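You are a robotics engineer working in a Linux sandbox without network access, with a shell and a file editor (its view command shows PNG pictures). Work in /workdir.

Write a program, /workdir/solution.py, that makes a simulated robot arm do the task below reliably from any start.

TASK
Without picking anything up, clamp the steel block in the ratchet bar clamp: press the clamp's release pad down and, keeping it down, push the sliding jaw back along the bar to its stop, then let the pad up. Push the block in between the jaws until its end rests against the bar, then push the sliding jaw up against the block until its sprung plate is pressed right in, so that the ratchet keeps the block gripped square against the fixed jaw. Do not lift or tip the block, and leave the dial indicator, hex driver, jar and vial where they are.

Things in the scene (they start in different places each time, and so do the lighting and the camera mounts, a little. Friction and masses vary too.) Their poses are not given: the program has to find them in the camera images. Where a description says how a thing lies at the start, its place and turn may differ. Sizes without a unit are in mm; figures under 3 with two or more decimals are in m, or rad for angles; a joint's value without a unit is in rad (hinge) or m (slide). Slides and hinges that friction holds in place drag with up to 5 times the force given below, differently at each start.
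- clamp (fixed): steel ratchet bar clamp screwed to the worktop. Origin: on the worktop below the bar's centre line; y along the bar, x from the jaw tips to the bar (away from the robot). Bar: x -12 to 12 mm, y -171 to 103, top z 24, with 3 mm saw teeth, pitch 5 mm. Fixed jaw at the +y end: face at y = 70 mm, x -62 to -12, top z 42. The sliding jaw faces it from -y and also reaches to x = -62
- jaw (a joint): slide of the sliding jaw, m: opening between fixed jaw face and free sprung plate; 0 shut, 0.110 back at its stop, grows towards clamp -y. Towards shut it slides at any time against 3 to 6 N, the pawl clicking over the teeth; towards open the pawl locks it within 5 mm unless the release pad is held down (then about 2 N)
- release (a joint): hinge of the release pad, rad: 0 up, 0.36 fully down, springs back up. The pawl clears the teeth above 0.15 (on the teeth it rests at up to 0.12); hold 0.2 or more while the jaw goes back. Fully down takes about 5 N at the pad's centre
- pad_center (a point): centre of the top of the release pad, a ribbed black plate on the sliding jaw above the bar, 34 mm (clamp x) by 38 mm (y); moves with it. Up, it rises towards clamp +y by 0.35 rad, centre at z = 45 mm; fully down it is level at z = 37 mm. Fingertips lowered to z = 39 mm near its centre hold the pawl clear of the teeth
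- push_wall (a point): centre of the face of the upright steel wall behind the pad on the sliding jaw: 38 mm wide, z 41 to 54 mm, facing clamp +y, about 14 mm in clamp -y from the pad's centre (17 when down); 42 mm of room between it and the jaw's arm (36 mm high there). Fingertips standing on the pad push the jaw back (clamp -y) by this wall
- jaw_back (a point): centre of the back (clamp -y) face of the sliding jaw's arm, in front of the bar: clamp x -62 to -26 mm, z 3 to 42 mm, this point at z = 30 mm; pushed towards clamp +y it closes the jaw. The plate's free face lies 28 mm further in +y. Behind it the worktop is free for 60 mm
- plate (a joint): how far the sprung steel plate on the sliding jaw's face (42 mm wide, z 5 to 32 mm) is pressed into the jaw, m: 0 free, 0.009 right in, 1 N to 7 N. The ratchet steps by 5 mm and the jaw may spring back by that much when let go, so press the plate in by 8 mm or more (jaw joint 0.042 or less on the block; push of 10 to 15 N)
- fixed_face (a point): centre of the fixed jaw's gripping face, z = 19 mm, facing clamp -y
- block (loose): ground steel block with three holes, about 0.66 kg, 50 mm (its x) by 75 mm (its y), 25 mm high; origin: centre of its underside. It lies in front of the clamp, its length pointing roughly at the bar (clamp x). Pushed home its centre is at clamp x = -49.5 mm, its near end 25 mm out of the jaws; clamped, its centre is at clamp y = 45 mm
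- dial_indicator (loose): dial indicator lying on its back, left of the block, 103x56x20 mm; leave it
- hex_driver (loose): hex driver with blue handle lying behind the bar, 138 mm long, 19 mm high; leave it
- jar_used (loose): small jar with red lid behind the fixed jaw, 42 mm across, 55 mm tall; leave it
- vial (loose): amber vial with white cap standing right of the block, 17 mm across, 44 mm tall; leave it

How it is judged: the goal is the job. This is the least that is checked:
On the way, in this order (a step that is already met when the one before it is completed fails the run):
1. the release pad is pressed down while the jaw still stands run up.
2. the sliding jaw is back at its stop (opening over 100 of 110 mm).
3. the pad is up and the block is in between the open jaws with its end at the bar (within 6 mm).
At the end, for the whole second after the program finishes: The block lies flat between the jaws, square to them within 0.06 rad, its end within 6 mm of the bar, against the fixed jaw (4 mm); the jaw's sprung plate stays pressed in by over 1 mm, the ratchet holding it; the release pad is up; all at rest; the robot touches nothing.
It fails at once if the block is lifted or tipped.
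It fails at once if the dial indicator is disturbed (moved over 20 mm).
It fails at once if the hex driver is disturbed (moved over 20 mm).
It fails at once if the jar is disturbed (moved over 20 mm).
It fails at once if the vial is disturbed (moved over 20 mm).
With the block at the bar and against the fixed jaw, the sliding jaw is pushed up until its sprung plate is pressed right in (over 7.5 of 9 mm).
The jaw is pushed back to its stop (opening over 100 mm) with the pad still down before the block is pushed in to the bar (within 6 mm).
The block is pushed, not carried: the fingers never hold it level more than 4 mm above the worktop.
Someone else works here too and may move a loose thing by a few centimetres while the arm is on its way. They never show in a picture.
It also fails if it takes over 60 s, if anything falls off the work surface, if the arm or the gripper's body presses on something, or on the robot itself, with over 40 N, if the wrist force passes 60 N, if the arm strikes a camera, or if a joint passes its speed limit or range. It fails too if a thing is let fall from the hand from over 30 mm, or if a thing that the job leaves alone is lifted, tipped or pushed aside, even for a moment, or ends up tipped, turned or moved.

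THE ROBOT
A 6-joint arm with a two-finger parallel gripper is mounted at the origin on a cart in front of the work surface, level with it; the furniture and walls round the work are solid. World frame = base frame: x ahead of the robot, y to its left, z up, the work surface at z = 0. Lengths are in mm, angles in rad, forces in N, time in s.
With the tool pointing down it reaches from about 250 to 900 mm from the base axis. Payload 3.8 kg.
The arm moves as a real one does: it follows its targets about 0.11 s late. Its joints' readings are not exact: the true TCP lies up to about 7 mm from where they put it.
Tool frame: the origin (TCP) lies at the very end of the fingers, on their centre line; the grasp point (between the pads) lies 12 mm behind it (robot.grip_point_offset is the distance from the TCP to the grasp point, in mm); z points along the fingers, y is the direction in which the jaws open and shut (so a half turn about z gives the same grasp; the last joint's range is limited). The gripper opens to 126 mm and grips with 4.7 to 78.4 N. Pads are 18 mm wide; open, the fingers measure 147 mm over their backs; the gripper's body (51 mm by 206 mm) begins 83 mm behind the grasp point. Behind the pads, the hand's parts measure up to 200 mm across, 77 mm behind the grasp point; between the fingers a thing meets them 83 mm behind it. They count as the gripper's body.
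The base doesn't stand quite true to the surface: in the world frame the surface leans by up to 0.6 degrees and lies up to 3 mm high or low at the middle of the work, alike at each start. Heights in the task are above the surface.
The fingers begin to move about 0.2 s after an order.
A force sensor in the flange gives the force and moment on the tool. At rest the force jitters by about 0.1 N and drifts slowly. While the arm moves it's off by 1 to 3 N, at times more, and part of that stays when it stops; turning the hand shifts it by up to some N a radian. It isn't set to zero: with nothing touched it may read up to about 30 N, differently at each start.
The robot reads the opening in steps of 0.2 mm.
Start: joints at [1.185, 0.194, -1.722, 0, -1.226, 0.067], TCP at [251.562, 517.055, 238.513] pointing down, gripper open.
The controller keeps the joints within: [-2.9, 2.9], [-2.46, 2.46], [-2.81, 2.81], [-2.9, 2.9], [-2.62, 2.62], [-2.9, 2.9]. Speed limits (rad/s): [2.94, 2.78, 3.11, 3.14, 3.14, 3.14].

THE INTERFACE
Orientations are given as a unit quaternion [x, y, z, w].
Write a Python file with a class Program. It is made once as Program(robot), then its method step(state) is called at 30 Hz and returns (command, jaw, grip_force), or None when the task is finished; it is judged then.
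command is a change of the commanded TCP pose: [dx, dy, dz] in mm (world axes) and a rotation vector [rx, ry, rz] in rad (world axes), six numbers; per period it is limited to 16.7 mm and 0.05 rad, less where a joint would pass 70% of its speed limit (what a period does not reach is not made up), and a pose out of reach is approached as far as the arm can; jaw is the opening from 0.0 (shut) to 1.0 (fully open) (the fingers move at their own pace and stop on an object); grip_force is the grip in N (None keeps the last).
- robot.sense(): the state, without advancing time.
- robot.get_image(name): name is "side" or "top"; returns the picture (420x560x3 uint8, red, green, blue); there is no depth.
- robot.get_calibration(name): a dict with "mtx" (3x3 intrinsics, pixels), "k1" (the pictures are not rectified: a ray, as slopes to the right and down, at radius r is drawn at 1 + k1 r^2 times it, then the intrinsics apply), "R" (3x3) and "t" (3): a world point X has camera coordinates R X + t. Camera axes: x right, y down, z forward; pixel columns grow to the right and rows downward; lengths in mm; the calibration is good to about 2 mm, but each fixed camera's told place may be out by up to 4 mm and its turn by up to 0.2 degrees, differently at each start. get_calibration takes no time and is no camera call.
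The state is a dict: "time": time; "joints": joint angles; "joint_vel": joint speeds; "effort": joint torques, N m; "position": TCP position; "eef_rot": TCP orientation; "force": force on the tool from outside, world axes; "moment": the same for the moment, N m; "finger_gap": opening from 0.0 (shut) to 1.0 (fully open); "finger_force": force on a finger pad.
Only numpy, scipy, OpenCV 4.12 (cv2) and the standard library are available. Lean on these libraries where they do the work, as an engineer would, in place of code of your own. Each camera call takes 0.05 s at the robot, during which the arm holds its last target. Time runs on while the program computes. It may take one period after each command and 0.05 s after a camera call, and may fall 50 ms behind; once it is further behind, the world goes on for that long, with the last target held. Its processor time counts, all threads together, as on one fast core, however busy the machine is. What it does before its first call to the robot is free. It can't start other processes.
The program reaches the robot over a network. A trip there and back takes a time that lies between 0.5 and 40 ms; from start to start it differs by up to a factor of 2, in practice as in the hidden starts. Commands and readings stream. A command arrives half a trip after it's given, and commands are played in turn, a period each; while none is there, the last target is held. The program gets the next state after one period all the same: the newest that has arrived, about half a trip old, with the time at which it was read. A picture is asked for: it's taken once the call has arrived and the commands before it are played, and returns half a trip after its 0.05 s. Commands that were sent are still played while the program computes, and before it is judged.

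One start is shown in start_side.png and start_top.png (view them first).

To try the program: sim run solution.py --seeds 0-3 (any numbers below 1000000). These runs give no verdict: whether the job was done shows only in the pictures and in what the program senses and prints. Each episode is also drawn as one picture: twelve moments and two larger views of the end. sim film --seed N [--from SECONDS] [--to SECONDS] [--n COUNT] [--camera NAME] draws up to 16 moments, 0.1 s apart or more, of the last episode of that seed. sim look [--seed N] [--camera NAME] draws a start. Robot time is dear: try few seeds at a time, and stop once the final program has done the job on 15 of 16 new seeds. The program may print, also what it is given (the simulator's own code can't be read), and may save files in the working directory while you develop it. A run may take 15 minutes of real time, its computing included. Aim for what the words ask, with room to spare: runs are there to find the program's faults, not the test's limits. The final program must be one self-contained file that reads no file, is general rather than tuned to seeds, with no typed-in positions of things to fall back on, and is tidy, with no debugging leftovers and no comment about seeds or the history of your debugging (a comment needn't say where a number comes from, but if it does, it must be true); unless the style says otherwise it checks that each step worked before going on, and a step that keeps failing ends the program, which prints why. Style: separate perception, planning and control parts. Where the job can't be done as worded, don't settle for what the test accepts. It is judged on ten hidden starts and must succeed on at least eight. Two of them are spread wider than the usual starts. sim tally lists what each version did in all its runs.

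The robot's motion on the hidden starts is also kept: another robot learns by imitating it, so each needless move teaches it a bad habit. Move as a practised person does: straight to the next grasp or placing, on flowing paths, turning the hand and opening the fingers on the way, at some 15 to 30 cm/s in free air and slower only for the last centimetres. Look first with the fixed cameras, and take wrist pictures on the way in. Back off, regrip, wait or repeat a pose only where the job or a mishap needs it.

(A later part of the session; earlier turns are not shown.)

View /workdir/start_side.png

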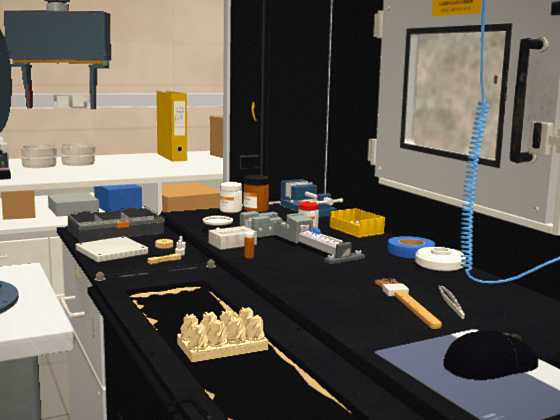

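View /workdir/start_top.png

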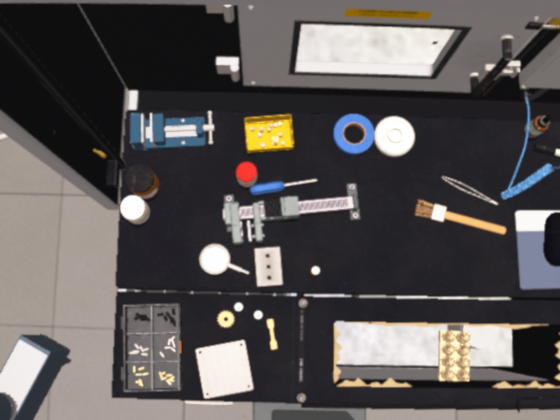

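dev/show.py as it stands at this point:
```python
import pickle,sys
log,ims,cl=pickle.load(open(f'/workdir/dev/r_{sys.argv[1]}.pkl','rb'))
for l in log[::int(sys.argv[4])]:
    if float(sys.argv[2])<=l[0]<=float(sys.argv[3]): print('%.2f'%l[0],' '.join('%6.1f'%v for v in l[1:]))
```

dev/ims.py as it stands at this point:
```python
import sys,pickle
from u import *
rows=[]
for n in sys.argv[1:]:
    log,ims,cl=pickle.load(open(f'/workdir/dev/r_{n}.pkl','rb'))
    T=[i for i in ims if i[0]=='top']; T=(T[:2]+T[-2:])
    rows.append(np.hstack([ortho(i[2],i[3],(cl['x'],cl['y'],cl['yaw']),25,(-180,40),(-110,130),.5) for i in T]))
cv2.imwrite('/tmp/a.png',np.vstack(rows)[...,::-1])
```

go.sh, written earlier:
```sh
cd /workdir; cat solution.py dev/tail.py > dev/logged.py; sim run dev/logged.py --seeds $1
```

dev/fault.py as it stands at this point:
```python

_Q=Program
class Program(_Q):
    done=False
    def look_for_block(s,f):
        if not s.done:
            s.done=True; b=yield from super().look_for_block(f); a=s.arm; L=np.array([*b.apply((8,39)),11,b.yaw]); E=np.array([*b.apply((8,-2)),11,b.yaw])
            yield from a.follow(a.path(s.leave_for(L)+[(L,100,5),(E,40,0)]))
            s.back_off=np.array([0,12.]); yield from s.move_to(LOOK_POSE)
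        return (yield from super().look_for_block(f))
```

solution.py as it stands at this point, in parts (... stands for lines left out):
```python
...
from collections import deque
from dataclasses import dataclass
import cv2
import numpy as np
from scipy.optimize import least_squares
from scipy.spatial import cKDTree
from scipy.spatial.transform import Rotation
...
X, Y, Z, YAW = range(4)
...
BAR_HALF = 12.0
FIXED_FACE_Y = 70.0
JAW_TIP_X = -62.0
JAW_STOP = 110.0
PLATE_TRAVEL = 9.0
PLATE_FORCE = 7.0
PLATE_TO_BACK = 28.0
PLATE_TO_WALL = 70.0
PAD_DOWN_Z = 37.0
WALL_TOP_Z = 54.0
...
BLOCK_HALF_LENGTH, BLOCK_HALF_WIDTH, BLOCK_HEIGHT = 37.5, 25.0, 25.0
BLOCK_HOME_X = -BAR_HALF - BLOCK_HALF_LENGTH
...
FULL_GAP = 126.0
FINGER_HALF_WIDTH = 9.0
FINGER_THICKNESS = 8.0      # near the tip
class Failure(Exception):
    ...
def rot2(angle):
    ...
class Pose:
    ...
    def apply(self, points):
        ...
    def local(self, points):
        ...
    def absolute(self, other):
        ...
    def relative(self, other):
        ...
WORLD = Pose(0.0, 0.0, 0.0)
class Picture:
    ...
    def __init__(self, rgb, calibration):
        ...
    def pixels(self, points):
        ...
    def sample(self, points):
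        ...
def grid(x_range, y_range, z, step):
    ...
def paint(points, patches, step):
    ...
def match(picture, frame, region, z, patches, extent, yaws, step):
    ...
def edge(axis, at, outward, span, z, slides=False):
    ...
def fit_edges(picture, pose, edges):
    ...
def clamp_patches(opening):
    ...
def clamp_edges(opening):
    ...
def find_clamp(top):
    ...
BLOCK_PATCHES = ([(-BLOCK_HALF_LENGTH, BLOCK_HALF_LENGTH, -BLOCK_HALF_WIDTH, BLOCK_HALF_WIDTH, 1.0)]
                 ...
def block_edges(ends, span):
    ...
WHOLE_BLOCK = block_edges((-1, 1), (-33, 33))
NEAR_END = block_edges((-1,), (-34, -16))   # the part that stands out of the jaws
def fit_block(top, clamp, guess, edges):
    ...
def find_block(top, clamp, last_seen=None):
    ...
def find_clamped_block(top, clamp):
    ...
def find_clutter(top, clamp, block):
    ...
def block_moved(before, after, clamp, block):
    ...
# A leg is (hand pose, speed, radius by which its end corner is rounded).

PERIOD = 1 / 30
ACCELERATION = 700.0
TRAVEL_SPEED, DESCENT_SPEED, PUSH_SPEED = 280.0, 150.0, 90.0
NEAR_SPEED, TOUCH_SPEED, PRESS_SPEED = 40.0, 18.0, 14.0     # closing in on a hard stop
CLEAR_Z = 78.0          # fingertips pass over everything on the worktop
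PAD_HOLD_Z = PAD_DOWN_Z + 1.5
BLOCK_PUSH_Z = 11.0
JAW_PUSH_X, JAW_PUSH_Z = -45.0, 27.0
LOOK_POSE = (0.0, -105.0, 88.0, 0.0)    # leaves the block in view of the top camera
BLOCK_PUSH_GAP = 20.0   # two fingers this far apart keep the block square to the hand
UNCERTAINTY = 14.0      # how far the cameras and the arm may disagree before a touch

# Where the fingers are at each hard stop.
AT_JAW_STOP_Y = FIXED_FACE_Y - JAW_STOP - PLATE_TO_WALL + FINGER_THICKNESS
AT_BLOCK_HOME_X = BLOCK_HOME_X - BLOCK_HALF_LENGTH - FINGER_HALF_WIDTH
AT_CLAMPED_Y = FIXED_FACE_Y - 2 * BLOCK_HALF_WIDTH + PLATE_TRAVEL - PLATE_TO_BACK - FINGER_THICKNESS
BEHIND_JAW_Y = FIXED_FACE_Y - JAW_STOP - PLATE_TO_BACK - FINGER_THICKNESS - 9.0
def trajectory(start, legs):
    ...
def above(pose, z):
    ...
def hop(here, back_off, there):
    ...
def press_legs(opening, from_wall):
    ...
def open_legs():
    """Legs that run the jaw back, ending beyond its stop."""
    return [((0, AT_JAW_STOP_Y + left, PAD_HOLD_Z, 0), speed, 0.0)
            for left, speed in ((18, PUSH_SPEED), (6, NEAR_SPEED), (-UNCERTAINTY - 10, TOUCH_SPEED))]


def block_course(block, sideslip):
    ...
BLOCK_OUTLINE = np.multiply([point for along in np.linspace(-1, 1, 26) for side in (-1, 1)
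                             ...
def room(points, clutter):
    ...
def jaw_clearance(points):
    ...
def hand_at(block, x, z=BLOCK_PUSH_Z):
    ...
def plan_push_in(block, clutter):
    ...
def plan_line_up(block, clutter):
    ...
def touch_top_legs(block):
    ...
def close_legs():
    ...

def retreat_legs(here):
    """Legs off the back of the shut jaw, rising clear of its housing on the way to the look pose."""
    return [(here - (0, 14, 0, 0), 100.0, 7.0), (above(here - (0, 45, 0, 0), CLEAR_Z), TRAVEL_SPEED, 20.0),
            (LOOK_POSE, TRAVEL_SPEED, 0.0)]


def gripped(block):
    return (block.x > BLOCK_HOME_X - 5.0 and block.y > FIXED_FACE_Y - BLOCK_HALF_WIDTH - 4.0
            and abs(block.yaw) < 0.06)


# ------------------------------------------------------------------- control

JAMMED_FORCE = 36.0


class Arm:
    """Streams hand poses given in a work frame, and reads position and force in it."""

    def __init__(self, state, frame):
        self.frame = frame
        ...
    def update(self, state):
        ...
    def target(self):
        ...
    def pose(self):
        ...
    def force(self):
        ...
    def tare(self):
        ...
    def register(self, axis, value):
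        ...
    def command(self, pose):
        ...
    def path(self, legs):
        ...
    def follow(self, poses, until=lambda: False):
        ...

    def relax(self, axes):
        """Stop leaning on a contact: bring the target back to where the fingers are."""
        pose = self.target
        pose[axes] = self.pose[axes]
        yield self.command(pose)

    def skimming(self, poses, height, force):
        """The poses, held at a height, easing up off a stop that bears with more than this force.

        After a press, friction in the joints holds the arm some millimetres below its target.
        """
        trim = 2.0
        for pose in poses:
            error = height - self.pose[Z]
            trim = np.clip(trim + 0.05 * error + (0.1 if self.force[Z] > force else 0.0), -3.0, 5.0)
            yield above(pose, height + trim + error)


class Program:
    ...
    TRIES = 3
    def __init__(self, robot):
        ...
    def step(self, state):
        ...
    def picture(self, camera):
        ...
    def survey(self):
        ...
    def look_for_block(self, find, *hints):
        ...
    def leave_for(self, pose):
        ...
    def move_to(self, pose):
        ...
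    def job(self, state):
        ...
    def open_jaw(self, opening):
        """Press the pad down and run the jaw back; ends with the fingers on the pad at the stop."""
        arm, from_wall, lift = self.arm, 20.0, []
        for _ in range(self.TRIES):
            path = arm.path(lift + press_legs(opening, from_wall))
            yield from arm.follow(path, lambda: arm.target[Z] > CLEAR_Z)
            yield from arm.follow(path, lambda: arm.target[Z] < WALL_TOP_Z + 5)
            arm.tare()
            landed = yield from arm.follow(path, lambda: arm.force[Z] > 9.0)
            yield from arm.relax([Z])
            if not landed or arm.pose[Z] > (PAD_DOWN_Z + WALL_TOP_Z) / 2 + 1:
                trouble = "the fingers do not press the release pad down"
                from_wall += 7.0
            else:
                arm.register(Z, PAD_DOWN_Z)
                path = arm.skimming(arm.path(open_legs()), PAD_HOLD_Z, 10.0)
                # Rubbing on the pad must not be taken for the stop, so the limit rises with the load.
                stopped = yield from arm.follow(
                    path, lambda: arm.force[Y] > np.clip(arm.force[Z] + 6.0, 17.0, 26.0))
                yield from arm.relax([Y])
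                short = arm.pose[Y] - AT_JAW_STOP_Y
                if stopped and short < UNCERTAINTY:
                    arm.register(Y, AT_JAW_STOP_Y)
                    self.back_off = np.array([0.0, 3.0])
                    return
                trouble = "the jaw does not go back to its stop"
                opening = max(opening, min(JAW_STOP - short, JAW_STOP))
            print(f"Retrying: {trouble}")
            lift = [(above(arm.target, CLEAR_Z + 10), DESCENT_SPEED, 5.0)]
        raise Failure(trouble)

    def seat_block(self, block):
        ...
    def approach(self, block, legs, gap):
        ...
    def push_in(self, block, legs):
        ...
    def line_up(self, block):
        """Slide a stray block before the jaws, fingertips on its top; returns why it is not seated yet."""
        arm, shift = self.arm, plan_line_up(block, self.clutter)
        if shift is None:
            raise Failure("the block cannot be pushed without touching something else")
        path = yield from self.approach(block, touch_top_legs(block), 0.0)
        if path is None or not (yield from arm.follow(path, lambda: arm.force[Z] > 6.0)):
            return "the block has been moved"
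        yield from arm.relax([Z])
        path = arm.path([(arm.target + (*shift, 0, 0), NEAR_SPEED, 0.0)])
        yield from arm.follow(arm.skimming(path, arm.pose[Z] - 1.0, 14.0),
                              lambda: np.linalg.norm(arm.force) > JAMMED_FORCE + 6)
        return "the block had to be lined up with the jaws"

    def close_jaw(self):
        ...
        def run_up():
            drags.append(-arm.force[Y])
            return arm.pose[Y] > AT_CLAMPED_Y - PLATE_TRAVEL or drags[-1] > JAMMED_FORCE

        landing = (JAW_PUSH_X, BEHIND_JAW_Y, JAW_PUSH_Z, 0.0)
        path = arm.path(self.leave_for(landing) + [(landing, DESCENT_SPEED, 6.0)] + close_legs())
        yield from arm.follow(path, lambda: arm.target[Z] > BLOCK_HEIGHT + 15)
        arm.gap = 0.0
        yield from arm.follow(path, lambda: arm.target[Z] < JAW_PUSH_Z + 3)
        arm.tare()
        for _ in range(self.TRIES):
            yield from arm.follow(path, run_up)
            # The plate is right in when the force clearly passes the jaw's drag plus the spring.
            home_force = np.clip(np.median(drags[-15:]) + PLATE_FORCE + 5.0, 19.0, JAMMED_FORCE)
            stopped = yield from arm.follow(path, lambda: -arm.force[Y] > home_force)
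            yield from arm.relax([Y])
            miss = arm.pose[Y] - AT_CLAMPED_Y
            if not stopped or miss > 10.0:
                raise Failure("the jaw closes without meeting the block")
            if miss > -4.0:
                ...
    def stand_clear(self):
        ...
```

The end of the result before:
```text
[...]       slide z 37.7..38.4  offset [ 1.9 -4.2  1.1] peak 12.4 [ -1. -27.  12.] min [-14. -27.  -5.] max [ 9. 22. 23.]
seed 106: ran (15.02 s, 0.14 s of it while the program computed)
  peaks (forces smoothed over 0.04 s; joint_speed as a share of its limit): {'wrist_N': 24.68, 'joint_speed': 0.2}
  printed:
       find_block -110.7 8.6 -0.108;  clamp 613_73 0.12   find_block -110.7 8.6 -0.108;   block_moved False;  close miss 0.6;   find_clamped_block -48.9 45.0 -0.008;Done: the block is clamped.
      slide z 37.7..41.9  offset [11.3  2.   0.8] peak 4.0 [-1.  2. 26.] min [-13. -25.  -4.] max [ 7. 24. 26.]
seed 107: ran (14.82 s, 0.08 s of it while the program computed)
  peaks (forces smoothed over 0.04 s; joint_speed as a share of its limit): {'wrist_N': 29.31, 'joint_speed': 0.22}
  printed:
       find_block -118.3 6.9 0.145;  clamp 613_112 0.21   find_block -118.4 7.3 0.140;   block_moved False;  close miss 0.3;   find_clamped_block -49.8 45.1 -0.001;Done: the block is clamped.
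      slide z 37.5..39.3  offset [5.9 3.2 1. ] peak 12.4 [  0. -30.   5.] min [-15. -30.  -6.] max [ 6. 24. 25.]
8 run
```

```bash
cd /workdir/dev; python3 show.py 613_73 3.7 6.1 2; echo;python3 show.py 632_81 3.7 6.0 2; python3 ims.py 609_195 632_81
```

View /tmp/a.png

```text
3.73   -0.0    5.6   36.5    1.0    5.8   40.1    1.0    2.5    4.5    0.4    0.0
3.80   -0.0    5.6   35.6    1.0    5.8   39.2    0.9    2.1    4.8    0.4    0.0
3.87   -0.0    5.6   34.6    1.0    5.8   38.3    1.2    2.0    7.1    0.4    0.0
3.93   -0.0    5.0   42.2    1.0    5.8   37.0   -1.0    1.9   23.3    0.4    0.0
4.00   -0.0    2.1   42.6    1.0    5.8   36.9   -1.3    2.4   25.2    0.4    0.0
4.07   -0.0   -3.6   42.7    1.0    5.8   37.1   -1.1    1.6   17.7    0.4    0.0
4.13   -0.0   -9.6   42.3    1.0    5.5   37.7    2.0    3.8    5.7    0.4    0.0
4.20   -0.0  -15.6   42.3    0.9    2.8   37.8    3.0    2.6    5.3    0.4    0.0
4.27   -0.0  -21.6   42.4    0.8   -2.2   37.7    3.1    2.9    5.3    0.4    0.0
4.33   -0.0  -27.6   42.4    0.8   -8.2   37.8    2.6    2.9    6.3    0.4    0.0
4.40   -0.0  -33.6   42.5    0.7  -14.4   37.8    3.8    2.9    6.0    0.4    0.0
4.47   -0.0  -39.6   42.6    0.5  -20.5   37.8    4.5    3.0    4.8    0.4    0.0
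4.53    0.0  -45.6   42.6    0.3  -26.6   37.8    4.4    3.8    4.8    0.4    0.0
4.60   -0.0  -51.6   42.7   -0.1  -32.6   37.8    4.3    3.0    4.6    0.4    0.0
4.67   -0.0  -57.6   42.8   -1.0  -38.6   37.8    3.6    2.6    5.3    0.4    0.0
4.73   -0.0  -63.6   42.7   -1.4  -44.6   37.9    3.2    2.8    4.3    0.4    0.0
4.80    0.0  -69.6   42.2   -1.7  -50.6   38.4    2.1    3.1    3.6    0.4    0.0
4.87    0.0  -75.6   41.2   -1.9  -57.2   39.4    1.1    3.8    4.6    0.4    0.0
4.93   -0.0  -81.5   39.9   -1.8  -64.2   40.5   -2.2    3.4    5.0    0.4    0.0
5.00   -0.0  -85.3   38.6   -1.2  -71.2   41.5   -1.6    3.0    5.1    0.4    0.0
5.07    0.0  -87.9   37.9   -0.5  -77.9   41.9   -0.0    1.9    5.3    0.4    0.0
5.13   -0.0  -90.6   38.4   -0.4  -83.1   41.1   -0.3    2.0    4.4    0.4    0.0
5.20    0.0  -93.3   39.3   -0.5  -86.8   40.1    1.2    2.9    4.5    0.4    0.0
5.27   -0.0  -95.9   39.6   -0.4  -89.4   39.6   -0.7    3.0    5.0    0.4    0.0
5.33   -0.0  -97.5   39.3   -0.3  -91.9   39.8   -3.9    2.9    5.0    0.4    0.0
5.40    0.0  -98.7   38.8   -0.2  -94.3   40.1   -3.8    2.5    4.6    0.4    0.0
5.47    0.0  -99.9   38.3    0.1  -96.4   40.4   -3.3    2.7    4.1    0.4    0.0
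5.53    0.0 -101.1   38.3    0.4  -97.8   40.3   -1.7    4.0    5.1    0.4    0.0
5.60   -0.0 -102.3   38.5    0.6  -98.8   39.9   -1.3    4.4    5.5    0.4    0.0
5.67   -0.0 -103.5   38.6    0.7  -99.8   39.7   -1.9   10.2    7.2    0.4    0.0
5.73   -0.0 -101.6   38.6    0.7 -102.0   39.6   -4.4   22.5   10.3    0.4    0.0
5.94   -0.0  -99.3   39.1    0.7 -102.0   39.6   -4.5   22.1   10.8    0.4    0.0
6.01   -0.0  -99.0   42.7    0.7 -102.0   39.6   -4.6   22.2   10.5    0.4    0.0
6.08   -0.0  -99.0   49.5    0.7 -101.9   39.6   -2.1   15.6    8.6    0.4    0.0

3.75    0.0  -15.4   36.7    0.8  -15.3   40.3    0.8    4.2    4.6    0.4    0.0
3.82    0.0  -15.4   35.8    0.8  -15.3   39.4    0.9    4.1    4.9    0.4    0.0
3.88    0.0  -15.4   38.4    0.8  -15.3   38.4    0.4    4.1    9.3    0.4    0.0
3.95   -0.0  -17.0   42.5    0.9  -15.3   36.9   -1.2    3.7   21.7    0.4    0.0
4.02   -0.0  -21.6   42.8    0.9  -15.3   36.9   -1.3    3.8   21.1    0.4    0.0
4.08    0.0  -27.6   42.8    0.8  -15.3   37.2    1.1    3.0   10.8    0.4    0.0
4.15    0.0  -33.6   42.8    0.7  -16.5   37.4    4.7    5.0    6.4    0.4    0.0
4.22   -0.0  -39.6   42.9    0.4  -20.5   37.4    4.8    5.2    6.3    0.4    0.0
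4.28    0.0  -45.6   43.0   -0.3  -26.1   37.4    3.8    5.0    6.0    0.4    0.0
4.35   -0.0  -51.6   43.1   -1.0  -32.2   37.4    4.4    4.8    5.8    0.4    0.0
4.42   -0.0  -57.6   42.9   -1.4  -38.4   37.7    3.2    4.5    5.1    0.4    0.0
4.48    0.0  -63.6   42.4   -1.9  -44.5   38.2    0.7    4.8    3.6    0.4    0.0
4.55   -0.0  -69.6   41.6   -2.3  -50.8   39.0   -0.6    4.9    5.0    0.4    0.0
4.62    0.0  -75.6   40.2   -1.9  -57.8   40.3   -0.3    3.5    4.6    0.4    0.0
4.68    0.0  -81.5   38.7   -1.1  -64.9   41.5   -3.0    8.4   -1.9    0.4    0.0
4.75   -0.0  -85.3   38.4   -1.0  -71.7   41.5   -4.6    3.9    7.5    0.4    0.0
4.82    0.0  -88.0   39.0   -1.0  -77.9   40.7   -3.5    4.3    6.2    0.4    0.0
4.88   -0.0  -90.6   39.5   -1.1  -82.8   40.0   -2.5    4.2    5.5    0.4    0.0
4.95   -0.0  -93.3   39.5   -1.0  -86.2   39.9   -3.4    4.0    5.3    0.4    0.0
5.02   -0.0  -96.0   39.1   -0.9  -88.9   40.1   -4.9    4.4    3.5    0.4    0.0
5.08    0.0  -97.5   38.7   -0.9  -91.4   40.3   -3.2    4.0    2.4    0.4    0.0
5.15   -0.0  -98.7   38.6   -0.9  -93.9   40.2   -4.6    4.1    5.5    0.4    0.0
5.22    0.0  -99.9   38.7   -0.8  -96.0   40.0   -5.3    3.7    6.1    0.4    0.0
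5.28   -0.0 -101.1   38.7   -0.8  -97.5   39.8   -4.4    4.0    6.6    0.4    0.0
5.35   -0.0 -102.3   38.6   -0.7  -98.7   39.8   -4.9    3.8    6.8    0.4    0.0
5.42    0.0 -103.5   38.5   -0.7  -99.8   39.8   -5.1    3.9    6.7    0.4    0.0
5.48   -0.0 -104.7   38.4   -0.7 -100.9   39.7   -5.3    3.8    6.0    0.4    0.0
5.55    0.0 -105.9   38.4   -0.7 -102.1   39.7   -5.4    3.4    6.1    0.4    0.0
5.62    0.0 -101.6   38.4   -0.7 -102.0   39.6   -3.9   21.4    8.7    0.4    0.0
5.82   -0.0  -99.3   38.9   -0.7 -102.0   39.6   -4.1   21.2    8.6    0.4    0.0
5.88    0.0  -99.0   42.5   -0.7 -102.0   39.7   -3.8   21.2    8.5    0.4    0.0
5.95    0.0  -99.0   49.3   -0.7 -101.9   39.7   -3.8   14.6    7.7    0.4    0.0
```

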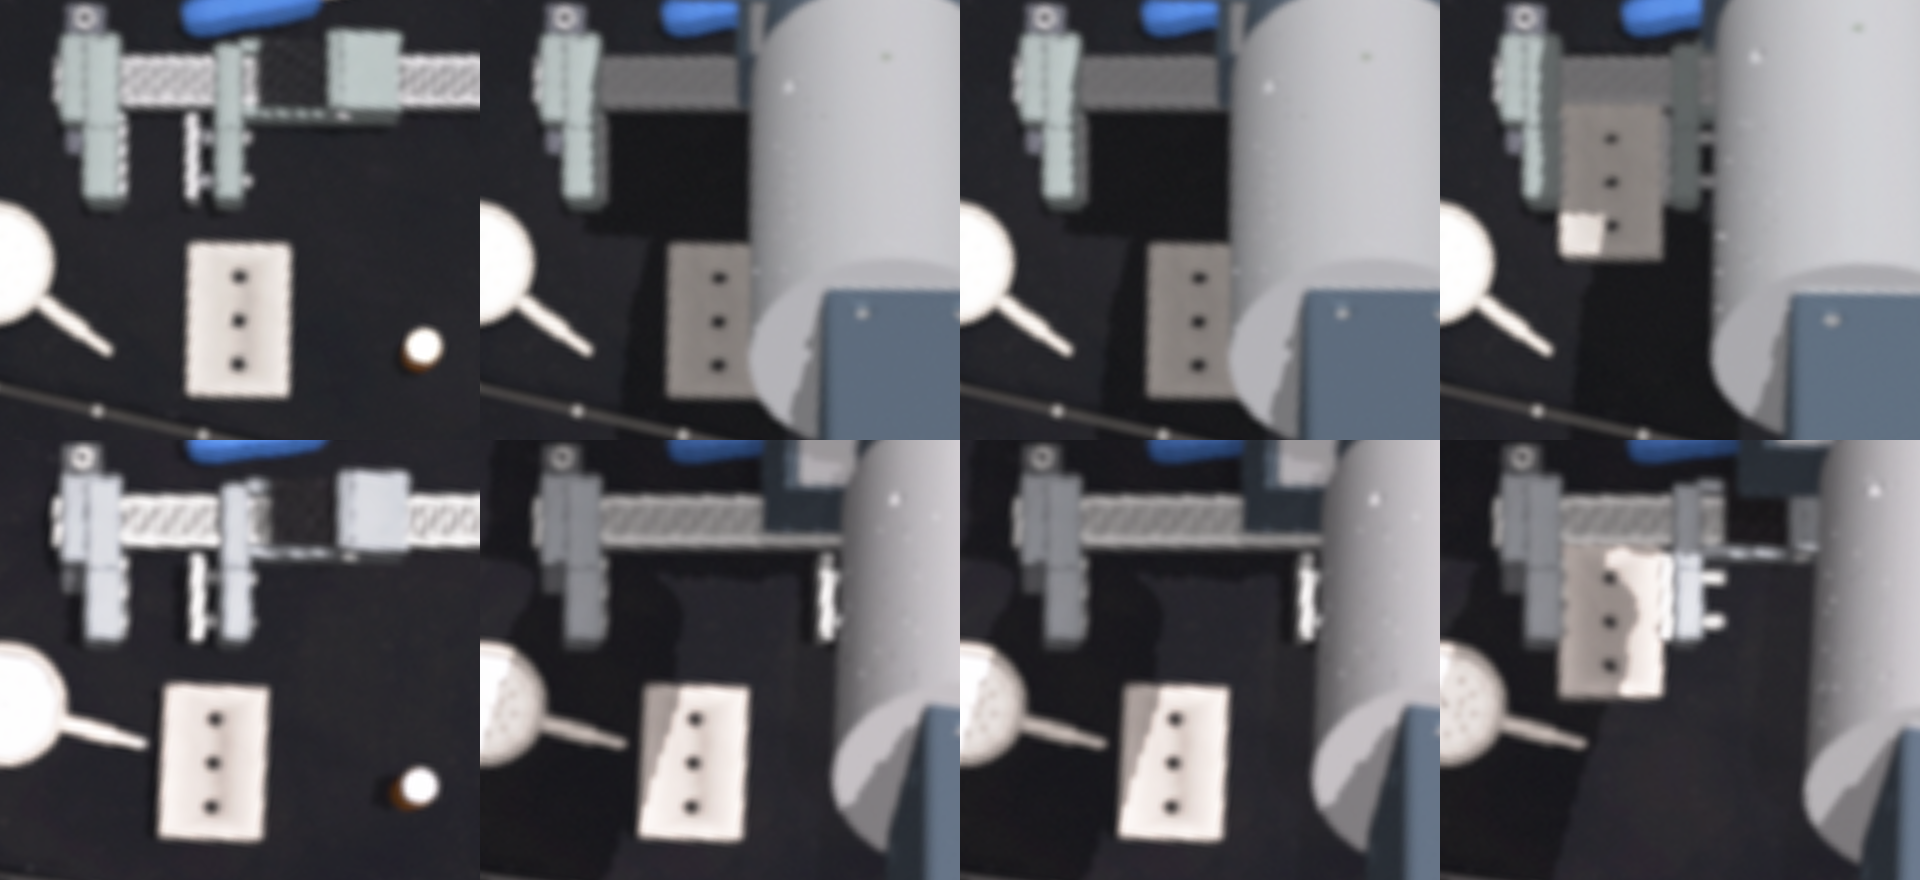

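```bash
cd /workdir; python3 - <<'E'
s=open('solution.py').read()
def rep(a,b):
    global s
    assert s.count(a)==1,a
    s=s.replace(a,b)
def between(a,b,new):
    global s
    i=s.index(a); j=s.index(b,i) if b else len(s)
    s=s[:i]+new+s[j:]
between("    def skimming","class Program",'''    def pressing(self, poses, surface_z, trim):
        """The poses, their height trimmed to keep the fingertips pressed lightly on a surface.

        After a touch, friction in the joints keeps the load on until the target has risen
        a little, so the trim starts at the given height above the surface.
        """
        for pose in poses:
            trim = np.clip(trim + np.clip(0.015 * (self.force[Z] - HOLD_FORCE), -0.15, 0.15), -4.0, 5.5)
            risen = max(self.pose[Z] - surface_z - 0.8, 0.0)
            yield above(pose, surface_z + trim - 2.0 * risen)


''')
rep("JAMMED_FORCE = 36.0\n","HOLD_FORCE = 13.0\nJAMMED_FORCE = 36.0\n")
rep("PAD_HOLD_Z = PAD_DOWN_Z + 1.5\n","")
rep("left, PAD_HOLD_Z, 0)","left, PAD_DOWN_Z, 0)")
rep("arm.skimming(arm.path(open_legs()), PAD_HOLD_Z, 10.0)","arm.pressing(arm.path(open_legs()), PAD_DOWN_Z, 3.0)")
rep("17.0, 26.0","17.0, 32.0")
rep("arm.skimming(path, arm.pose[Z] - 1.0, 14.0)","arm.pressing(path, arm.pose[Z], 0.0)")
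rep('''def gripped(block):
''','''def gripped(block):
    """Whether the block lies home; the angle is coarse, as shadows fall across its short near end."""
''')
rep("abs(block.yaw) < 0.06","abs(block.yaw) < 0.09")
rep("if miss > -4.0:","if miss > -2.5:")
open('solution.py','w').write(s)
E
sh dev/go.sh 106| grep -v drawn; sh dev/go.sh 2| grep -v drawn; python3 dev/show.py 613_73 3.8 6.1 3; echo; python3 dev/show.py 629_41 3.9 6.3 3
```

```text
seed 106: ran (15.02 s, 0.14 s of it while the program computed)
  peaks (forces smoothed over 0.04 s; joint_speed as a share of its limit): {'wrist_N': 25.76, 'joint_speed': 0.2}
  printed:
       find_block -110.7 8.6 -0.108;  clamp 613_73 0.12   find_block -110.7 8.6 -0.108;   block_moved False;  close miss 0.4;   find_clamped_block -48.9 45.0 -0.008;Done: the block is clamped.
      slide z 36.9..40.2  offset [11.3  2.1  0.8] peak 4.0 [-1.  2. 26.] min [-13. -25.  -3.] max [ 7. 23. 26.]
1 run
seed 2: ran (15.21 s, 0.1 s of it while the program computed)
  peaks (forces smoothed over 0.04 s; joint_speed as a share of its limit): {'wrist_N': 28.57, 'joint_speed': 0.19}
  printed:
       find_block -117.3 19.5 -0.135;  clamp 629_41 -0.02   find_block -117.3 19.6 -0.136;   block_moved False;  close miss 0.2;   find_clamped_block -49.9 45.0 -0.001;Done: the block is clamped.
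      slide z 37.0..37.2  offset [ 2.6 -0.5  1.1] peak 6.1 [ 2. 26. 17.] min [-14. -28.  -6.] max [10. 26. 22.]
1 run
3.80   -0.0    5.6   35.6    1.0    5.8   39.2    0.9    2.1    4.8    0.4    0.0
3.90   -0.0    5.6   38.0    1.0    5.8   38.0   -0.7    2.3   16.9    0.4    0.0
4.00   -0.0    2.1   40.5    1.0    5.8   36.9   -1.3    2.4   25.2    0.4    0.0
4.10   -0.0   -6.6   40.9    1.0    5.8   36.9   -1.3    2.3   25.3    0.4    0.0
4.20   -0.0  -15.6   41.4    1.0    2.8   36.9   -1.2    2.7   25.3    0.4    0.0
4.30    0.0  -24.6   41.8    0.9   -5.2   37.0   -0.9    3.0   25.2    0.4    0.0
4.40   -0.0  -33.6   42.2    0.7  -14.5   37.0    3.2    3.0   24.1    0.4    0.0
4.50   -0.0  -42.6   42.5    0.6  -23.6   37.0    6.7    3.4   20.5    0.4    0.0
4.60   -0.0  -51.6   42.5    0.5  -32.6   37.2    5.1    3.2   13.6    0.4    0.0
4.70    0.0  -60.6   42.4    0.4  -41.6   37.4    5.7    2.4    6.9    0.4    0.0
4.80    0.0  -69.6   42.0   -0.6  -50.6   37.7    3.7    2.9    4.9    0.4    0.0
4.90   -0.0  -78.6   40.8   -1.2  -59.5   38.2    3.4    4.4    4.5    0.4    0.0
5.00    0.0  -85.3   37.8   -1.4  -69.3   39.5    0.1    3.5    5.2    0.4    0.0
5.10    0.0  -89.3   36.7   -1.2  -79.1   39.9   -0.9    2.4    4.6    0.4    0.0
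5.20   -0.0  -93.3   40.2   -1.3  -85.8   38.0    1.3    2.9    4.5    0.4    0.0
5.30   -0.0  -96.9   39.5   -0.8  -90.3   38.2   -3.5    3.3    5.2    0.4    0.0
5.40   -0.0  -98.7   37.3   -0.3  -94.1   39.1   -1.7    3.9    4.6    0.4    0.0
5.50   -0.0 -100.5   35.6    0.4  -96.9   39.8   -1.5    4.2    5.2    0.4    0.0
5.60    0.0 -102.3   37.3    0.1  -98.7   38.7    0.8    5.4    6.1    0.4    0.0
5.70    0.0  -99.9   38.3   -0.1  -99.9   38.1   -0.5   23.4    5.9    0.4    0.0
5.94   -0.0  -99.3   38.8   -0.1 -102.0   38.1   -2.0   21.7    6.6    0.4    0.0
6.04   -0.0  -99.0   45.4   -0.1 -102.0   38.1   -1.9   20.9    6.3    0.4    0.0

3.96   -0.0   -0.6   38.3    0.9   -0.3   38.3    0.2    5.9   10.4    0.4    0.0
4.06   -0.0   -4.1   40.3    0.8   -0.3   36.9   -1.2    6.7   21.2    0.4    0.0
4.16   -0.0  -12.8   40.7    0.9   -0.3   36.9   -1.9    6.9   21.5    0.4    0.0
4.26   -0.0  -21.8   41.1    0.9   -3.4   37.0   -2.9    8.4   19.3    0.4    0.0
4.36   -0.0  -30.8   41.1    0.9  -11.5   37.1   -3.1    7.7   12.3    0.4    0.0
4.46   -0.0  -39.8   41.0    0.9  -20.8   37.2   -1.1    8.6   12.1    0.4    0.0
4.56   -0.0  -48.8   41.0    0.9  -30.0   37.2    0.3    8.2   11.6    0.4    0.0
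4.66   -0.0  -57.8   40.9    0.9  -39.0   37.1   -0.1    7.8   12.7    0.4    0.0
4.76    0.0  -66.8   40.9    1.0  -48.0   37.1    0.1    8.1   12.5    0.4    0.0
4.86   -0.0  -75.8   40.9    1.0  -57.1   37.1    0.7    7.8   11.5    0.4    0.0
4.96   -0.0  -83.9   40.8    1.0  -66.1   37.2    1.4    7.6   10.5    0.4    0.0
5.06   -0.0  -88.0   40.6    0.8  -74.8   37.2    5.5    7.1    9.1    0.4    0.0
5.16   -0.0  -92.0   40.5    0.6  -81.0   37.2    5.5    6.6    9.4    0.4    0.0
5.26    0.0  -96.0   40.3    0.4  -85.1   37.2    6.0    7.6    9.7    0.4    0.0
5.36   -0.0  -98.2   40.1    0.2  -88.8   37.2    5.4    7.9    9.4    0.4    0.0
5.46    0.0 -100.0   40.0   -0.1  -91.9   37.1    2.1   11.0   11.6    0.4    0.0
5.56   -0.0 -101.8   40.0   -0.3  -93.6   37.2    0.0   12.6   13.3    0.4    0.0
5.66   -0.0 -103.6   40.0   -0.4  -95.1   37.2    0.4   12.7   13.5    0.4    0.0
5.76    0.0 -105.4   40.1   -0.5  -96.8   37.2    0.9   12.9   14.6    0.4    0.0
5.86   -0.0 -107.2   40.1   -0.6  -98.5   37.2    0.4   13.0   15.1    0.4    0.0
5.96    0.0 -109.0   40.3   -0.7 -100.2   37.2    0.3   14.5   15.4    0.4    0.0
6.06    0.0 -110.8   40.4   -0.8 -102.0   37.2    0.5   14.6   16.6    0.4    0.0
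6.28   -0.0 -100.4   40.4   -0.8 -101.6   37.2    1.2   -4.0   16.8    0.4    0.0
```

```bash
cd /workdir; python3 - <<'E'
s=open('solution.py').read()
a='''            trim = np.clip(trim + np.clip(0.015 * (self.force[Z] - HOLD_FORCE), -0.15, 0.15), -4.0, 5.5)
'''
b='''            # Ease off slowly and bear down quickly: an extra load does no harm, losing touch does.
            excess = self.force[Z] - HOLD_FORCE
            trim = np.clip(trim + (min(0.01 * excess, 0.15) if excess > 0 else 0.04 * excess), -3.0, 5.5)
'''
assert a in s
s=s.replace(a,b).replace("HOLD_FORCE = 13.0","HOLD_FORCE = 14.0")
open('solution.py','w').write(s)
E
sh dev/go.sh 106| grep -v drawn; sh dev/go.sh 101| grep -v drawn; python3 dev/show.py 613_73 3.8 6.1 4
```

```text
seed 106: ran (15.02 s, 0.07 s of it while the program computed)
  peaks (forces smoothed over 0.04 s; joint_speed as a share of its limit): {'wrist_N': 30.3, 'joint_speed': 0.2}
  printed:
       find_block -110.7 8.6 -0.108;  clamp 613_73 0.12   find_block -110.7 8.6 -0.108;   block_moved False;  close miss 0.3;   find_clamped_block -48.9 45.0 -0.007;Done: the block is clamped.
      slide z 36.9..39.0  offset [11.3  2.1  0.9] peak 5.7 [-4. 27. 18.] min [-13. -23.  -2.] max [ 6. 27. 26.]
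1 run
seed 101: ran (15.02 s, 0.09 s of it while the program computed)
  peaks (forces smoothed over 0.04 s; joint_speed as a share of its limit): {'wrist_N': 27.87, 'joint_speed': 0.21}
  printed:
       find_block -121.0 23.5 -0.042;  clamp 632_81 0.16   find_block -121.0 23.4 -0.036;   block_moved False;  close miss -0.0;   find_clamped_block -50.2 45.3 0.018;Done: the block is clamped.
      slide z 36.9..37.9  offset [ 5.4 -0.2  1.2] peak 5.8 [ 0. 25. 16.] min [-13. -25.  -3.] max [ 7. 25. 22.]
1 run
3.86   -0.0    5.0   40.1    1.0    5.8   37.0   -1.6    2.3   23.4    0.4    0.0
3.99   -0.0   -3.6   40.6    1.0    5.8   36.9   -1.9    2.6   25.8    0.4    0.0
4.12    0.0  -15.6   41.0    1.0    2.8   36.9   -3.6    4.1   25.9    0.4    0.0
4.26    0.0  -27.6   41.5    0.9   -8.2   37.0   -0.3    3.4   25.3    0.4    0.0
4.39    0.0  -39.6   41.9    0.7  -20.6   37.0    3.0    3.0   24.2    0.4    0.0
4.53    0.0  -51.6   42.1    0.6  -32.6   37.2    4.2    3.8   15.3    0.4    0.0
4.66    0.0  -63.6   41.5    0.4  -44.6   37.5    4.8    3.2    6.8    0.4    0.0
4.79    0.0  -75.6   39.8   -0.6  -56.6   38.0    1.3    3.0    4.8    0.4    0.0
4.92   -0.0  -85.3   36.4   -0.9  -69.2   39.0   -0.2    3.4    5.3    0.4    0.0
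5.06   -0.0  -90.6   37.7   -0.9  -81.7   37.3   -1.5    2.2   12.5    0.4    0.0
5.19   -0.0  -95.9   37.3   -0.9  -88.7   37.6   -4.0    3.6    7.1    0.4    0.0
5.33    0.0  -98.7   36.2   -0.8  -93.5   37.7   -1.5    6.8    8.4    0.4    0.0
5.46   -0.0 -101.1   36.1   -0.4  -96.3   37.3   -5.7   17.5   20.4    0.4    0.0
5.59    0.0 -103.5   36.4   -0.0  -98.0   37.4   -4.3   16.2   18.4    0.4    0.0
5.72   -0.0 -101.5   36.4    0.2 -102.0   37.4   -3.6   26.8   17.8    0.4    0.0
6.00   -0.0  -98.9   40.5    0.2 -102.0   37.4   -2.1   24.0   18.0    0.4    0.0
```

```bash
cd /workdir; md5sum solution.py; sh dev/go.sh 200-207 | grep -v -e drawn -e printed; sim run solution.py --seeds 208-215 | grep -v printed;  cat solution.py dev/tail.py dev/fault.py | sed 's/def look_for_block(s,f):/def look_for_block(s,f,*h):/; s/super().look_for_block(f)/super().look_for_block(f,*h)/' > dev/faulty.py; sim run dev/faulty.py --seeds 5
```

```text
7290f3689d91831cd38a70cda481f159  solution.py
seed 200: ran (14.81 s, 0.1 s of it while the program computed)
  peaks (forces smoothed over 0.04 s; joint_speed as a share of its limit): {'wrist_N': 29.32, 'joint_speed': 0.22}
       find_block -113.6 20.4 0.067;  clamp 622_39 0.19   find_block -113.7 20.5 0.068;   block_moved False;  close miss 0.1;   find_clamped_block -50.2 44.9 -0.011;Done: the block is clamped.
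      slide z 37.1..38.7  offset [9.3 2.6 0.9] peak 5.7 [ 0. 27. 18.] min [-12. -26.  -6.] max [ 5. 27. 25.]
seed 201: ran (15.17 s, 0.15 s of it while the program computed)
  peaks (forces smoothed over 0.04 s; joint_speed as a share of its limit): {'wrist_N': 29.97, 'joint_speed': 0.2}
       find_block -115.9 15.7 0.012;  clamp 613_123 0.16   find_block -116.0 15.9 0.011;   block_moved False;  close miss 0.2;   find_clamped_block -50.1 45.6 -0.001;Done: the block is clamped.
      slide z 36.9..37.7  offset [ 5.7 -0.9  0.9] peak 12.8 [ -1. -30.   9.] min [-15. -30.  -3.] max [ 9. 27. 25.]
seed 202: ran (14.62 s, 0.07 s of it while the program computed)
  peaks (forces smoothed over 0.04 s; joint_speed as a share of its limit): {'wrist_N': 29.51, 'joint_speed': 0.21}
       find_block -121.3 14.0 0.101;  clamp 621_115 0.19   find_block -121.4 14.1 0.102;   block_moved False;  close miss 0.1;   find_clamped_block -51.2 45.2 -0.001;Done: the block is clamped.
      slide z 36.9..38.7  offset [3.5 2.1 1.1] peak 5.6 [ 0. 27. 17.] min [-14. -23.  -7.] max [ 9. 27. 24.]
seed 203: ran (15.65 s, 0.11 s of it while the program computed)
  peaks (forces smoothed over 0.04 s; joint_speed as a share of its limit): {'wrist_N': 35.94, 'joint_speed': 0.2}
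       find_block -120.8 22.0 -0.005;  clamp 640_87 0.03   find_block -120.7 21.9 -0.004;   block_moved False;  close miss 0.1;   find_clamped_block -50.6 44.6 -0.010;Done: the block is clamped.
      slide z 36.9..37.2  offset [ 7.5 -4.6  1.2] peak 6.3 [ 2. 30. 23.] min [-13. -25.  -8.] max [12. 30. 23.]
seed 204: ran (14.64 s, 0.08 s of it while the program computed)
  peaks (forces smoothed over 0.04 s; joint_speed as a share of its limit): {'wrist_N': 30.7, 'joint_speed': 0.18}
       find_block -124.2 9.0 -0.064;  clamp 622_149 0.03   find_block -124.6 9.1 -0.068;   block_moved False;  close miss 0.3;   find_clamped_block -50.5 45.3 0.021;Done: the block is clamped.
      slide z 37.1..37.3  offset [3.  4.2 1.1] peak 5.6 [ 1. 27. 16.] min [-15. -28.  -4.] max [ 9. 27. 25.]
seed 205: ran (15.22 s, 0.08 s of it while the program computed)
  peaks (forces smoothed over 0.04 s; joint_speed as a share of its limit): {'wrist_N': 28.32, 'joint_speed': 0.2}
       find_block -118.8 8.4 -0.124;  clamp 643_61 0.02   find_block -118.8 8.4 -0.125;   block_moved False;  close miss 0.4;   find_clamped_block -50.6 45.7 0.014;Done: the block is clamped.
      slide z 36.9..37.3  offset [8.6 0.5 1.3] peak 5.9 [ 0. 26. 17.] min [-14. -25.  -6.] max [11. 26. 23.]
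seed 206: ran (14.95 s, 0.07 s of it while the program computed)
  peaks (forces smoothed over 0.04 s; joint_speed as a share of its limit): {'wrist_N': 28.36, 'joint_speed': 0.21}
       find_block -120.2 6.2 -0.090;  clamp 621_159 0.26   find_block -120.2 6.5 -0.086;   block_moved False;  close miss 0.1;   find_clamped_block -49.3 43.9 0.000;Done: the block is clamped.
      slide z 37.0..38.0  offset [8.5 1.1 1.1] peak 5.6 [-4. 24. 17.] min [-13. -28.  -4.] max [ 6. 24. 23.]
seed 207: ran (15.27 s, 0.11 s of it while the program computed)
  peaks (forces smoothed over 0.04 s; joint_speed as a share of its limit): {'wrist_N': 28.88, 'joint_speed': 0.21}
       find_block -114.3 13.9 -0.066;  clamp 612_67 0.15   find_block -114.4 13.9 -0.065;   block_moved False;  close miss 0.2;   find_clamped_block -49.6 44.2 0.001;Done: the block is clamped.
      slide z 36.9..37.9  offset [9.  0.6 0.9] peak 5.9 [-3. 24. 16.] min [-13. -29.  -3.] max [ 5. 25. 24.]
8 run
seed 208: ran (14.77 s, 0.1 s of it while the program computed)
  peaks (forces smoothed over 0.04 s; joint_speed as a share of its limit): {'wrist_N': 31.28, 'joint_speed': 0.2}
    Done: the block is clamped.
seed 209: ran (14.75 s, 0.11 s of it while the program computed)
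  peaks (forces smoothed over 0.04 s; joint_speed as a share of its limit): {'wrist_N': 30.27, 'joint_speed': 0.17}
    Done: the block is clamped.
seed 210: ran (14.73 s, 0.09 s of it while the program computed)
  peaks (forces smoothed over 0.04 s; joint_speed as a share of its limit): {'wrist_N': 27.99, 'joint_speed': 0.2}
    Done: the block is clamped.
seed 211: ran (15.17 s, 0.08 s of it while the program computed)
  peaks (forces smoothed over 0.04 s; joint_speed as a share of its limit): {'wrist_N': 27.69, 'joint_speed': 0.21}
    Done: the block is clamped.
seed 212: ran (14.92 s, 0.09 s of it while the program computed)
  peaks (forces smoothed over 0.04 s; joint_speed as a share of its limit): {'wrist_N': 29.76, 'joint_speed': 0.22}
    Done: the block is clamped.
seed 213: ran (15.15 s, 0.14 s of it while the program computed)
  peaks (forces smoothed over 0.04 s; joint_speed as a share of its limit): {'wrist_N': 32.29, 'joint_speed': 0.19}
    Done: the block is clamped.
seed 214: ran (14.67 s, 0.1 s of it while the program computed)
  peaks (forces smoothed over 0.04 s; joint_speed as a share of its limit): {'wrist_N': 28.59, 'joint_speed': 0.21}
    Done: the block is clamped.
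seed 215: ran (15.55 s, 0.09 s of it while the program computed)
  peaks (forces smoothed over 0.04 s; joint_speed as a share of its limit): {'wrist_N': 33.96, 'joint_speed': 0.24}
    Done: the block is clamped.
seed 208 drawn, picture: /workdir/pics/film_50_208.png
seed 209 drawn, picture: /workdir/pics/film_50_209.png
seed 210 drawn, picture: /workdir/pics/film_50_210.png
seed 211 drawn, picture: /workdir/pics/film_50_211.png
seed 212 drawn, picture: /workdir/pics/film_50_212.png
seed 213 drawn, picture: /workdir/pics/film_50_213.png
seed 214 drawn, picture: /workdir/pics/film_50_214.png
seed 215 drawn, picture: /workdir/pics/film_50_215.png
8 run
seed 5: ran (23.56 s, 0.09 s of it while the program computed)
  peaks (forces smoothed over 0.04 s; joint_speed as a share of its limit): {'wrist_N': 37.99, 'joint_speed': 0.21}
  printed:
       find_block -123.9 12.8 -0.134;  clamp 619_122 0.05   find_block -124.0 12.9 -0.134;   find_block -127.7 -22.2 -0.136;   block_moved False;Looking again: the block had to be lined up with the jaws
       find_block -128.8 10.5 -0.140;   block_moved False;  close miss 0.1;   find_clamped_block -49.8 45.3 0.002;Done: the block is clamped.
      slide z 37.1..37.3  offset [7.3 1.6 1. ] peak 12.4 [-7. -6. 37.] min [-13. -28.  -3.] max [10. 27. 37.]
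seed 5 drawn, picture: /workdir/pics/film_51_5.png
1 run
```

```bash
cd /workdir; python3 - <<'E'
import cv2,glob,numpy as np,sys,pickle,os
o=[]
for s in range(200,216):
    im=cv2.imread(glob.glob(f'pics/film_*_{s}.png')[0])
    t=cv2.resize(im[830:990,220:430],None,fx=1.5,fy=1.5,interpolation=2); d=cv2.resize(im[860:1000,800:1020],(315,200),interpolation=2)
    v=(255*(np.vstack([t,d])/255)**.75).astype('u1'); cv2.putText(v,str(s),(3,18),0,.6,(0,255,255),2); o.append(v)
o+=[0*v]*2
cv2.imwrite('/tmp/a.png',np.vstack([np.hstack(o[i:i+6]) for i in (0,6,12)]))
sys.path.insert(0,'.')
from solution import *
for f in sorted(glob.glob('dev/r_*.pkl'),key=os.path.getmtime)[-9:-1]:
    log,ims,cl=pickle.load(open(f,'rb')); cl=Pose(**cl); p=Picture(*[i for i in ims if i[0]=='top'][-1][2:])
    g=grid((-45,-36),(-10,7),42,.5); d=np.gradient(p.sample(cl.apply(g)).mean(0)); y=g[0,d.argmax(),1]+.7
    print(f,'plate in %.1f'%(50-(70-28-y)),'contrast %.0f'%(2*d.max()))
E
rm -rf __pycache__; md5sum solution.py; sim tally | tail -30; grep -n -i -e DBG -e seed -e 'open(' solution.py
```

View /tmp/a.png

```text
dev/r_621_115.pkl plate in 9.2 contrast 20
dev/r_613_123.pkl plate in 9.7 contrast 22
dev/r_622_39.pkl plate in 9.7 contrast 20
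dev/r_640_87.pkl plate in 8.7 contrast 33
dev/r_622_149.pkl plate in 8.7 contrast 20
dev/r_643_61.pkl plate in 9.7 contrast 31
dev/r_621_159.pkl plate in 8.2 contrast 24
dev/r_612_67.pkl plate in 8.2 contrast 32
7290f3689d91831cd38a70cda481f159  solution.py
versions 1-4: 11 runs
version 5, dev/logged.py: 1 runs, on seeds 4; peak wrist force 26 N, highest fall 0 mm, largest shift of a thing to be left alone 0 mm
version 6, dev/logged.py: 5 runs, on seeds 1,5-8; peak wrist force 32 N, highest fall 0 mm, largest shift of a thing to be left alone 0 mm
version 7, dev/logged.py: 1 runs, on seeds 7; peak wrist force 26 N, highest fall 0 mm, largest shift of a thing to be left alone 0 mm
version 8, dev/logged.py: 1 runs, on seeds 7; peak wrist force 25 N, highest fall 0 mm, largest shift of a thing to be left alone 0 mm
version 9, dev/faulty.py: 1 runs, on seeds 5; peak wrist force 42 N, highest fall 0 mm, largest shift of a thing to be left alone 0 mm
version 10, dev/faulty.py: 1 runs, on seeds 5; peak wrist force 64 N, highest fall 0 mm, largest shift of a thing to be left alone 0 mm
version 11, dev/faulty.py: 1 runs, on seeds 5; peak wrist force 38 N, highest fall 0 mm, largest shift of a thing to be left alone 0 mm
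version 12, dev/logged.py: 8 runs, on seeds 100-107; peak wrist force 29 N, highest fall 0 mm, largest shift of a thing to be left alone 0 mm
version 13, dev/logged.py: 2 runs, on seeds 2,106; peak wrist force 29 N, highest fall 0 mm, largest shift of a thing to be left alone 0 mm
version 14, dev/logged.py: 10 runs, on seeds 101,106,200-207; peak wrist force 36 N, highest fall 0 mm, largest shift of a thing to be left alone 0 mm
version 15, solution.py as it stands: 8 runs, on seeds 208-215; peak wrist force 34 N, highest fall 0 mm, largest shift of a thing to be left alone 0 mm
version 16, dev/faulty.py: 1 runs, on seeds 5; peak wrist force 38 N, highest fall 0 mm, largest shift of a thing to be left alone 0 mm
```

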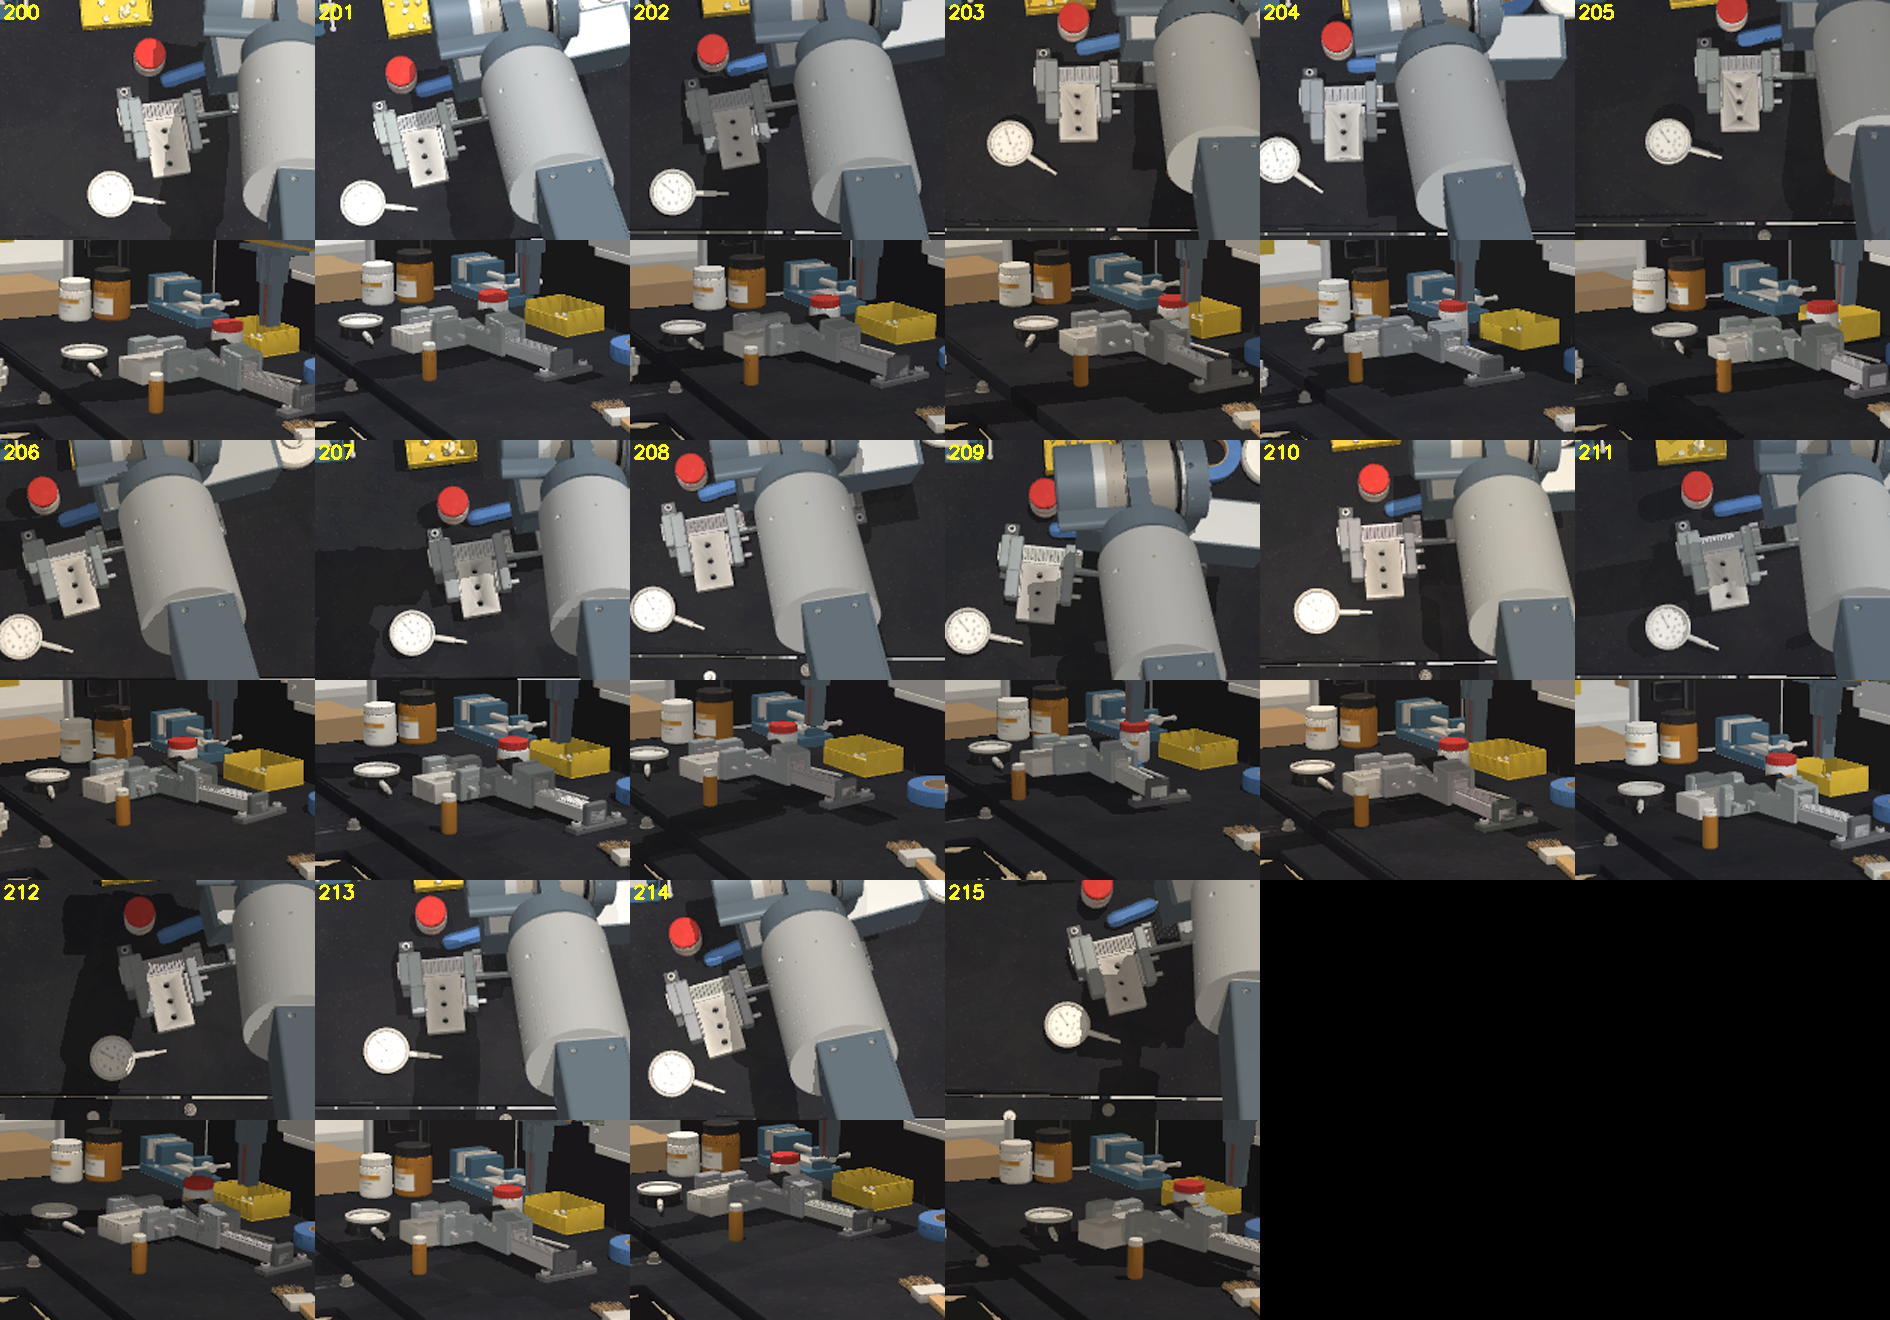

